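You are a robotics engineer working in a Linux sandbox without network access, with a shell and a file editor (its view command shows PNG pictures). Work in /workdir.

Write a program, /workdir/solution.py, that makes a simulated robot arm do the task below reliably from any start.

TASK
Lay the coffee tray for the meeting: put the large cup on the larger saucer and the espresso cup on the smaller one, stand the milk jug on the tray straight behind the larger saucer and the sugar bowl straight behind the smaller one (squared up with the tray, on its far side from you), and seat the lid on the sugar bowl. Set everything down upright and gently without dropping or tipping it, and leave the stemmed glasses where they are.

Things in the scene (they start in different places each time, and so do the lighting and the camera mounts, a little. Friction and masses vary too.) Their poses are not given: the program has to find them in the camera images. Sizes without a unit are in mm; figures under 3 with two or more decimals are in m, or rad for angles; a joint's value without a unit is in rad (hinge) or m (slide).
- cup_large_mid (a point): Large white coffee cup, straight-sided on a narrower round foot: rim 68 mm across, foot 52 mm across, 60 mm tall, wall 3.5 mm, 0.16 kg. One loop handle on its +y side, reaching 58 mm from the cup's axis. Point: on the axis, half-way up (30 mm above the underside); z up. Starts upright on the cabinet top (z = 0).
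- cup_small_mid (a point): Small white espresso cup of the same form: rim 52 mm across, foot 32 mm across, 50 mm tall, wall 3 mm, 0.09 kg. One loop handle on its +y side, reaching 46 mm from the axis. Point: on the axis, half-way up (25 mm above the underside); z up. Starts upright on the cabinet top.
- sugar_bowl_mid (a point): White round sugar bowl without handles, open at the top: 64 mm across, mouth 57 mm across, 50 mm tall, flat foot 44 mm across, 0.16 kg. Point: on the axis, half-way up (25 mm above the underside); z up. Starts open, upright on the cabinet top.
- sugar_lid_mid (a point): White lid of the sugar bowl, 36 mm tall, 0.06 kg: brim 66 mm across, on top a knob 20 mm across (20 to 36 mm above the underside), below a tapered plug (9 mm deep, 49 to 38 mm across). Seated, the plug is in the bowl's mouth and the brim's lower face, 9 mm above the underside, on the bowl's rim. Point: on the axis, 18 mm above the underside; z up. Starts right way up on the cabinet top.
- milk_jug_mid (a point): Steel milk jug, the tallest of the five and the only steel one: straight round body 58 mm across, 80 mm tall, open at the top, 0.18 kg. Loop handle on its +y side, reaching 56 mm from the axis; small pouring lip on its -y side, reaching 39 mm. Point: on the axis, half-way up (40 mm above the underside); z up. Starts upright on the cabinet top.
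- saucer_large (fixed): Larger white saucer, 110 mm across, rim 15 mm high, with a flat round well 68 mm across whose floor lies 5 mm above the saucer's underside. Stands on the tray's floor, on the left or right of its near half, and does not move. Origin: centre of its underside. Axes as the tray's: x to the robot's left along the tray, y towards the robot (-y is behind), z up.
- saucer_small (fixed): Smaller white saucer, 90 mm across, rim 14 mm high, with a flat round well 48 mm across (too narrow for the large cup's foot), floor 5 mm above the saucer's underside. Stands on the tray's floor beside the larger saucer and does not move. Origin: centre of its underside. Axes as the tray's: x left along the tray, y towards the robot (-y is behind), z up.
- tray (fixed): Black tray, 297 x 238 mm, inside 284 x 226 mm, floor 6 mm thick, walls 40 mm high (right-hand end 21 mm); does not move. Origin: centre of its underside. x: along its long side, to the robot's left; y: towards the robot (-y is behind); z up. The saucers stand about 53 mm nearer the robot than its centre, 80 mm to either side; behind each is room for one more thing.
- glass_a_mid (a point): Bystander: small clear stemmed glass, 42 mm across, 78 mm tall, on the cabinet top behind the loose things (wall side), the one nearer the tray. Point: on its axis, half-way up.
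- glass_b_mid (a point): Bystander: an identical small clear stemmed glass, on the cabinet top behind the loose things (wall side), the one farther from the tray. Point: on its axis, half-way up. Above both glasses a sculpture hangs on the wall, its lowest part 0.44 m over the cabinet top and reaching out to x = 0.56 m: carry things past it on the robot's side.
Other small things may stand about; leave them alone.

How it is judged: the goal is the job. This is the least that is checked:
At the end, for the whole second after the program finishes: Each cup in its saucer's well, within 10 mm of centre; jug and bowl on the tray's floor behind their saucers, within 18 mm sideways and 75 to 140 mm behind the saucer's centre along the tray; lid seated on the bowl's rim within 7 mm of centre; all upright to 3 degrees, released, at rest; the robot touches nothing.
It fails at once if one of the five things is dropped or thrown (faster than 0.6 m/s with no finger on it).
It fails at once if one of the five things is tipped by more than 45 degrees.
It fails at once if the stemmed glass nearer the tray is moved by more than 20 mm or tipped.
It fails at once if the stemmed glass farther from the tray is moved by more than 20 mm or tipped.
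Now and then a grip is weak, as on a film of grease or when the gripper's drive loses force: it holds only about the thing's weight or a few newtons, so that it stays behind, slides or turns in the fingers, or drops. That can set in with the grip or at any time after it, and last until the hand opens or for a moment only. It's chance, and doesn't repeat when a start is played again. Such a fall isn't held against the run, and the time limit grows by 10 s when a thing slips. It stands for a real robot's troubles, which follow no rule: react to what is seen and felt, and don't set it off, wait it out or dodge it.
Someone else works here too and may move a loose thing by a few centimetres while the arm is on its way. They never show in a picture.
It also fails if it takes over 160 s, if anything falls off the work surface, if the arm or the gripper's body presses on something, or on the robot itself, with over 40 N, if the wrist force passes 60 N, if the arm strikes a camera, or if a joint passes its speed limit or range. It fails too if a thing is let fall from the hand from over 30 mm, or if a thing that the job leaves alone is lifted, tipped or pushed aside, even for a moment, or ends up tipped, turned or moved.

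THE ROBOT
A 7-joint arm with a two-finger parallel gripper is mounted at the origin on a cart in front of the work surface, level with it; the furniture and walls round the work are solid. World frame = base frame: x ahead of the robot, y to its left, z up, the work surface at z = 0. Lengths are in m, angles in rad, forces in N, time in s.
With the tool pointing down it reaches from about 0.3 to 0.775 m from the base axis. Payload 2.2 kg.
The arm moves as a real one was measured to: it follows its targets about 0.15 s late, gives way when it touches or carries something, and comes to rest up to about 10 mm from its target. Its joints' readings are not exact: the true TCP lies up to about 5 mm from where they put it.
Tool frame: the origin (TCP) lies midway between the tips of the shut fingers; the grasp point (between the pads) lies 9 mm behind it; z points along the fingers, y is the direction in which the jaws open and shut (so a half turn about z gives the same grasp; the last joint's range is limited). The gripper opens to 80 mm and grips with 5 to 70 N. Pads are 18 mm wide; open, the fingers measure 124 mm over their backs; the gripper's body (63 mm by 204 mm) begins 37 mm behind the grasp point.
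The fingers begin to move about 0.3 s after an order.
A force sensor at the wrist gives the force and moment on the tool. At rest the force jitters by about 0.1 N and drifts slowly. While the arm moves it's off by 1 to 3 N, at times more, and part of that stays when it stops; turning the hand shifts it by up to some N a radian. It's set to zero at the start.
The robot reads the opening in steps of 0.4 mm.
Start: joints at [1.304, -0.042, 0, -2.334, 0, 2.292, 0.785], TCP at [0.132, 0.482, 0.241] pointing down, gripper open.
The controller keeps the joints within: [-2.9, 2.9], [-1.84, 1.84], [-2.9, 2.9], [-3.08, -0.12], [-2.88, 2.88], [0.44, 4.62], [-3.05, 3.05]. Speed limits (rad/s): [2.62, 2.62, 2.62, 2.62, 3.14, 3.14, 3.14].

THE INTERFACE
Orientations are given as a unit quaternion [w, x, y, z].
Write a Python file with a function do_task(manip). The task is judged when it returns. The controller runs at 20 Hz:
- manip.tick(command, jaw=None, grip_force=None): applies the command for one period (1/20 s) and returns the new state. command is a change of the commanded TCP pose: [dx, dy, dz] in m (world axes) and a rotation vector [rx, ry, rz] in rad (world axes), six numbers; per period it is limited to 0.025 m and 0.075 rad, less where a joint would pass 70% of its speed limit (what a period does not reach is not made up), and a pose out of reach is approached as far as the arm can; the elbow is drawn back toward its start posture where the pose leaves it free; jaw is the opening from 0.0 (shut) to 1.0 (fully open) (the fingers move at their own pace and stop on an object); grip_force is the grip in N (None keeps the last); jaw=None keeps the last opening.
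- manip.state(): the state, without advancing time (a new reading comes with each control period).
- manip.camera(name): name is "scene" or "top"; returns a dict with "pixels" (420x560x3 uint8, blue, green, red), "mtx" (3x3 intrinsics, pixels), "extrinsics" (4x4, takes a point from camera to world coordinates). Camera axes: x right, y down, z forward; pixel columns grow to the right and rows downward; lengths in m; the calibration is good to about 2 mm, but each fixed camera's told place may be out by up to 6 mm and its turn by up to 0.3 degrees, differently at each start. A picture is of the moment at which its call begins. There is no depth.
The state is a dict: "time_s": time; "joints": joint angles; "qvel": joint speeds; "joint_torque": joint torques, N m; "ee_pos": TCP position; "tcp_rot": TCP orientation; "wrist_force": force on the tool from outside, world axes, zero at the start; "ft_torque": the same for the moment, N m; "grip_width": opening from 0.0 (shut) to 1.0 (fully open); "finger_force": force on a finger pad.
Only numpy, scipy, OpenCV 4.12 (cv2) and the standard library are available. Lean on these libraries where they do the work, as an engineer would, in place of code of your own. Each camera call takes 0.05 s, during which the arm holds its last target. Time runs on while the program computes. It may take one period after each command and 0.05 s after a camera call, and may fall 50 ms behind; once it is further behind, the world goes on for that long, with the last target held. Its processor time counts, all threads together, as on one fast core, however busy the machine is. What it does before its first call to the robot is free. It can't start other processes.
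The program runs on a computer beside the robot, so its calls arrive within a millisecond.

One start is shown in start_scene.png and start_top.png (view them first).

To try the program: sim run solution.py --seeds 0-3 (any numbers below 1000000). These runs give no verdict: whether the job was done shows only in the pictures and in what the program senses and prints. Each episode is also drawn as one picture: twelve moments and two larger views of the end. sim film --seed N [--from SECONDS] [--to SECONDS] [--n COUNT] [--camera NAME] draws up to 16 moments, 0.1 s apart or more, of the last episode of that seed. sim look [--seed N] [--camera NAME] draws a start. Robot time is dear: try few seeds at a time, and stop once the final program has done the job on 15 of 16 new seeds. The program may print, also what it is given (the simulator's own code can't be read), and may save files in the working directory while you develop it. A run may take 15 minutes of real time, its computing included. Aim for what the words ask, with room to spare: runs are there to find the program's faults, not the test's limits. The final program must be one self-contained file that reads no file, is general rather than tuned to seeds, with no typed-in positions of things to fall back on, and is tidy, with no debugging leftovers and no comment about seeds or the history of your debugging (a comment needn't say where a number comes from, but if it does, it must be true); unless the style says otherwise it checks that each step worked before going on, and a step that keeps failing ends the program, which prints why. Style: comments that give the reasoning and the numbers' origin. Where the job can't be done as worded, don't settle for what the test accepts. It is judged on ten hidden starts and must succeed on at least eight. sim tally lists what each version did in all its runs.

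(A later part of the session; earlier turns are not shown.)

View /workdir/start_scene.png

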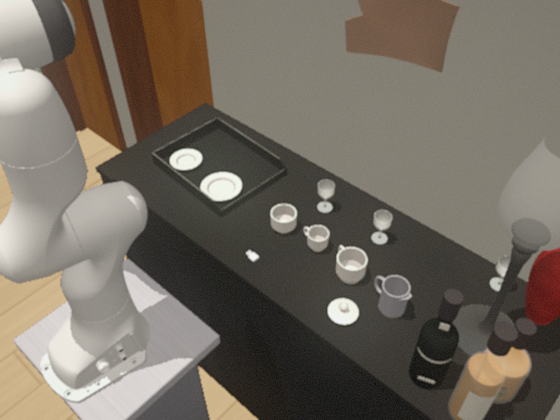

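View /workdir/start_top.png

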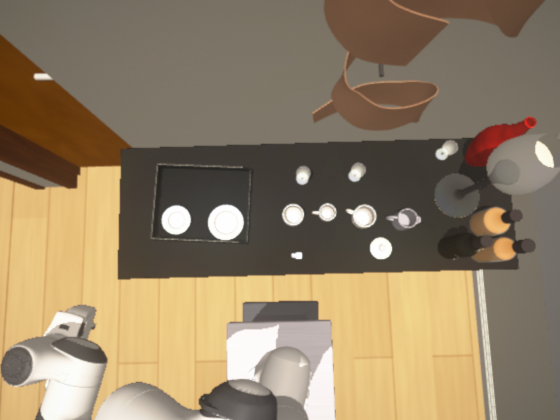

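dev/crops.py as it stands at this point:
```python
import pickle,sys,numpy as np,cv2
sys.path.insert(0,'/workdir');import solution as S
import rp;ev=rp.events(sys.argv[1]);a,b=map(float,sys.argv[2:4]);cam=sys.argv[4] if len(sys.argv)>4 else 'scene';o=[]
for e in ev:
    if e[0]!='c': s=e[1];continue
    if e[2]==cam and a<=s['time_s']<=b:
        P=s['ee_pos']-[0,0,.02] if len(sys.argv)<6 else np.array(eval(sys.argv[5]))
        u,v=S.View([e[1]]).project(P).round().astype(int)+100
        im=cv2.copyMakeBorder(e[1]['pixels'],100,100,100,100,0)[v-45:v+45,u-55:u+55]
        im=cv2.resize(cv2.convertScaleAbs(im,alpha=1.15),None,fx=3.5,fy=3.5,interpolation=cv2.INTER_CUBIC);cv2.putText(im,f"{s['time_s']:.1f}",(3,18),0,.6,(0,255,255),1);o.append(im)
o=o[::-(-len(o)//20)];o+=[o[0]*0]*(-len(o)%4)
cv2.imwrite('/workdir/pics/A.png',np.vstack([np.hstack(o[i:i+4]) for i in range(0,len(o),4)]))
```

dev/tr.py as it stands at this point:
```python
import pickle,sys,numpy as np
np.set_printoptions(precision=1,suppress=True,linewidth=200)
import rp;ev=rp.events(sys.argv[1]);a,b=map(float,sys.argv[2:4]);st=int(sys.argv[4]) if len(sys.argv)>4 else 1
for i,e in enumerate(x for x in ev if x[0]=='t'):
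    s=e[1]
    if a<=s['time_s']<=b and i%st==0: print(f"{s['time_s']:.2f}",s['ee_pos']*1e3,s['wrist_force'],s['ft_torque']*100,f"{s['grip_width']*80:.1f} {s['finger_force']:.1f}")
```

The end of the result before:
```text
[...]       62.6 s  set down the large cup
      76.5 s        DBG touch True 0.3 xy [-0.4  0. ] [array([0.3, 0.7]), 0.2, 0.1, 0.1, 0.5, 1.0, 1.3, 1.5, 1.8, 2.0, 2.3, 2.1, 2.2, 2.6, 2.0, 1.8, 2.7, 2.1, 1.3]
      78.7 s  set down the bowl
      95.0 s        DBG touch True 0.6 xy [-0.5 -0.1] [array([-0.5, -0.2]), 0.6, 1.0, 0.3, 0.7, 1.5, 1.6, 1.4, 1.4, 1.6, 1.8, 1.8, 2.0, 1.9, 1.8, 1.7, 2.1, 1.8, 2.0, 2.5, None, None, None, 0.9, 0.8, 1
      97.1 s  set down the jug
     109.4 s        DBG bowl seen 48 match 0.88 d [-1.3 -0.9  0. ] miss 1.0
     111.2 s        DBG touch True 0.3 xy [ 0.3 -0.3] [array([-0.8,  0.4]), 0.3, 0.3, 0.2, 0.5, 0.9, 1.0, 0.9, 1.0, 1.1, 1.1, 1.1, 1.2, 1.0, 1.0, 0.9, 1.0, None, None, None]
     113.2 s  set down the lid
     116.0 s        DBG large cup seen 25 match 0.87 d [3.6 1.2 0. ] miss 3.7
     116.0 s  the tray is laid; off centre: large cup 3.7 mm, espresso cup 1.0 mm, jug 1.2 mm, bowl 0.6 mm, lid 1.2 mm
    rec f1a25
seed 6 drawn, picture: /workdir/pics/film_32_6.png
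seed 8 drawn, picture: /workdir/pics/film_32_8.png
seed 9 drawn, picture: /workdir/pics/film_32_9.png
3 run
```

```bash
cd /workdir; sim film --seed 8 --from 17.5 --to 25 --n 12; python3 dev/crops.py f104c 16 30; python3 dev/tr.py f104c 17.3 23 3; python3 dev/tr.py f1a25 17 18 1
```

View /workdir/pics/A.png

```text
picture: /workdir/pics/part_0_8.png
17.41 [463.4  24.9  44.2] [ 1.2 -0.1 -0.1] [-3.7  0.9  4.7] 50.6 30.0
17.61 [462.3  45.5  45.3] [-0.1 -0.2 -0.6] [-2.1  0.6  2.8] 50.6 30.0
17.81 [461.3  64.8  50.3] [ 0.   0.3 -1.3] [-2.8  4.   2.8] 53.5 0.0
17.96 [462.4  73.9  59.5] [0.2 1.  0.8] [10.   1.4 -0.6] 53.5 0.0
18.11 [462.5  70.9  61.4] [ 0.  -0.1  0.8] [-2.5  2.2  0.3] 51.3 0.0
18.31 [460.1  68.8  60. ] [-0.1 -0.1  0. ] [-2.5  2.7 -0.3] 33.1 0.0
18.46 [460.   68.8  59.9] [-0.1  0.3 -0.3] [-1.3  2.   0.5] 18.2 0.0
18.61 [459.9  68.7  58.4] [0.2 0.3 0.8] [-1.   2.3 -0.4] 3.3 0.0
18.76 [460.6  68.5  51.3] [ 0.2 -0.2 -0.1] [-0.7  3.8 -1.3] 0.4 0.0
18.91 [462.   68.6  44.1] [ 0.1 -0.  -0.4] [-5.7  0.  -0.4] 0.4 0.1
19.06 [462.3  68.3  39.4] [-0.1  0.   0.5] [-4.1  1.1 -0.3] 0.4 0.4
19.21 [462.   68.5  37.2] [-0.3  0.1  0.6] [-3.9  1.9 -0.5] 0.4 0.2
19.36 [461.8  68.7  35.7] [0.3 0.1 0.3] [-4.4  1.8 -0.5] 0.4 0.1
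19.51 [461.7  68.7  34.1] [ 0.2 -0.   0.6] [-4.5  1.8 -0.6] 0.4 0.2
19.66 [461.9  68.7  32.7] [-0.1  0.1  0.8] [-5.1  0.6 -0.8] 0.4 0.2
19.81 [461.9  68.8  31.3] [-0.1 -0.   0.8] [-4.   1.7 -1.1] 0.4 0.3
19.96 [461.8  68.8  29.9] [-0.1  0.1  1.1] [-3.9  2.3 -0.2] 0.4 0.4
20.11 [462.2  68.9  28.9] [-0.2  0.   2.1] [-1.9  0.9 -0.7] 0.4 0.7
20.26 [462.6  69.1  28.3] [-0.2  0.1  2.5] [ 1.5 -0.9 -1.6] 0.4 1.0
20.41 [462.8  69.2  28.3] [-0.1  0.2  2.5] [ 1.   0.9 -0.6] 0.4 1.0
20.56 [462.8  69.2  28.3] [-0.3  0.1  2.5] [ 0.3 -0.1  1. ] 0.4 1.0
20.71 [463.   68.9  28.4] [-0.6 -0.1  3. ] [-6.2 12.9 -1. ] 3.6 26.0
20.86 [463.   68.9  28.4] [-0.3 -0.1  2.9] [-9.5  6.2 -0.1] 3.6 26.2
21.01 [463.   68.9  28.4] [-0.5 -0.4  3.4] [-12.2   4.   -0.7] 3.6 26.2
21.16 [463.   69.   28.4] [-0.1 -0.4  3.2] [-13.8  -0.2  -1.4] 3.6 26.3
21.31 [463.   69.   28.3] [-0.1 -0.4  3.7] [-16.8  -3.2  -0.7] 3.6 26.4
21.46 [462.9  69.1  28.3] [ 0.2 -0.7  3.9] [-17.6 -11.4  -1.5] 3.6 26.4
21.71 [462.9  69.1  28.3] [ 0.2 -0.8  4.4] [-17.8 -12.7  -0.4] 3.6 26.5
21.86 [463.   69.2  28.4] [-0.3 -0.9  2.1] [-19.9  -0.3  -0.1] 3.6 26.2
22.01 [462.3  69.9  29.5] [ 0.2  0.2 -1.3] [ 2.9  2.7 -0.2] 5.8 25.0
22.16 [462.7  70.4  35.5] [ 0.4 -0.2 -1.9] [-2.6  1.7 -0.5] 5.8 25.2
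22.31 [463.6  71.1  49.1] [ 0.7 -0.1 -1.4] [-1.5 -0.1 -0.8] 5.8 25.2
22.46 [462.9  71.7  65.7] [ 0.3  0.3 -1.1] [-3.3  1.5 -0.3] 5.8 25.2
22.61 [461.8  72.   80.8] [ 0.1  0.3 -0.8] [-2.5  3.8 -1. ] 5.8 25.2
22.76 [461.6  72.3  94.4] [ 0.2 -0.4 -1. ] [-1.3  1.1 -2.1] 5.8 25.2
22.91 [461.9  72.  106.6] [-0.3  0.5 -0.4] [-2.5 -1.2 -0.3] 5.8 25.2
17.04 [476.1 -36.8  42.5] [-0.1  0.  -1. ] [-4.3  1.4 -0.6] 50.6 30.0
17.09 [476.1 -36.8  42.5] [-0.   0.1 -0.9] [-3.9 -0.   1.1] 50.6 30.0
17.14 [476.1 -36.6  42.5] [-0.1 -0.1 -0.7] [-8.6  1.3  0.7] 50.6 30.0
17.24 [476.3 -34.4  42.5] [ 0.1  0.1 -1.2] [-6.9  1.4 -1.1] 50.6 30.0
17.29 [476.4 -32.5  42.5] [ 0.3 -0.9 -1.1] [-9.1  1.1  1.1] 50.6 30.0
17.34 [476.6 -29.7  42.5] [-0.1 -1.3 -1.3] [-14.3   1.9  -1.5] 50.6 30.0
17.44 [477.1 -20.5  42.5] [-0.3  0.  -0.3] [-2.4  0.4 -2.7] 50.9 11.0
17.49 [477.4 -15.4  42.7] [-0.4 -0.4 -0.7] [-4.9  1.5  3.8] 50.9 10.7
17.54 [477.7 -10.3  42.9] [-0.   0.1 -1.1] [ 2.6  0.8 -7.2] 50.9 10.7
17.59 [477.9  -6.2  43.2] [ 0.1  1.5 -0.9] [13.9  1.4 -0.5] 50.9 10.7
17.64 [478.1  -4.5  43.4] [ 0.2  1.4 -0.6] [10.3  1.  -0.6] 50.9 10.7
17.69 [478.2  -4.7  43.6] [ 0.1  0.5 -0.8] [3.8 0.5 0.9] 50.9 10.7
17.74 [478.2  -6.1  43.7] [ 0.1  0.2 -0.6] [-1.4  0.4  0.9] 50.9 10.7
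17.79 [478.2  -8.   43.7] [-0.1  0.  -0.8] [-4.5  1.3 -0.1] 50.9 10.7
17.84 [478.2  -9.6  43.7] [ 0.  -0.1 -1. ] [-5.9  2.7 -0.3] 50.9 10.7
17.94 [478.2 -11.   43.7] [-0.  -0.2 -0.6] [-5.1  1.5 -1.3] 50.9 10.7
17.99 [478.2 -11.   43.7] [-0.1  0.4 -0.8] [-1.3  0.8 -0.7] 50.9 10.7
```

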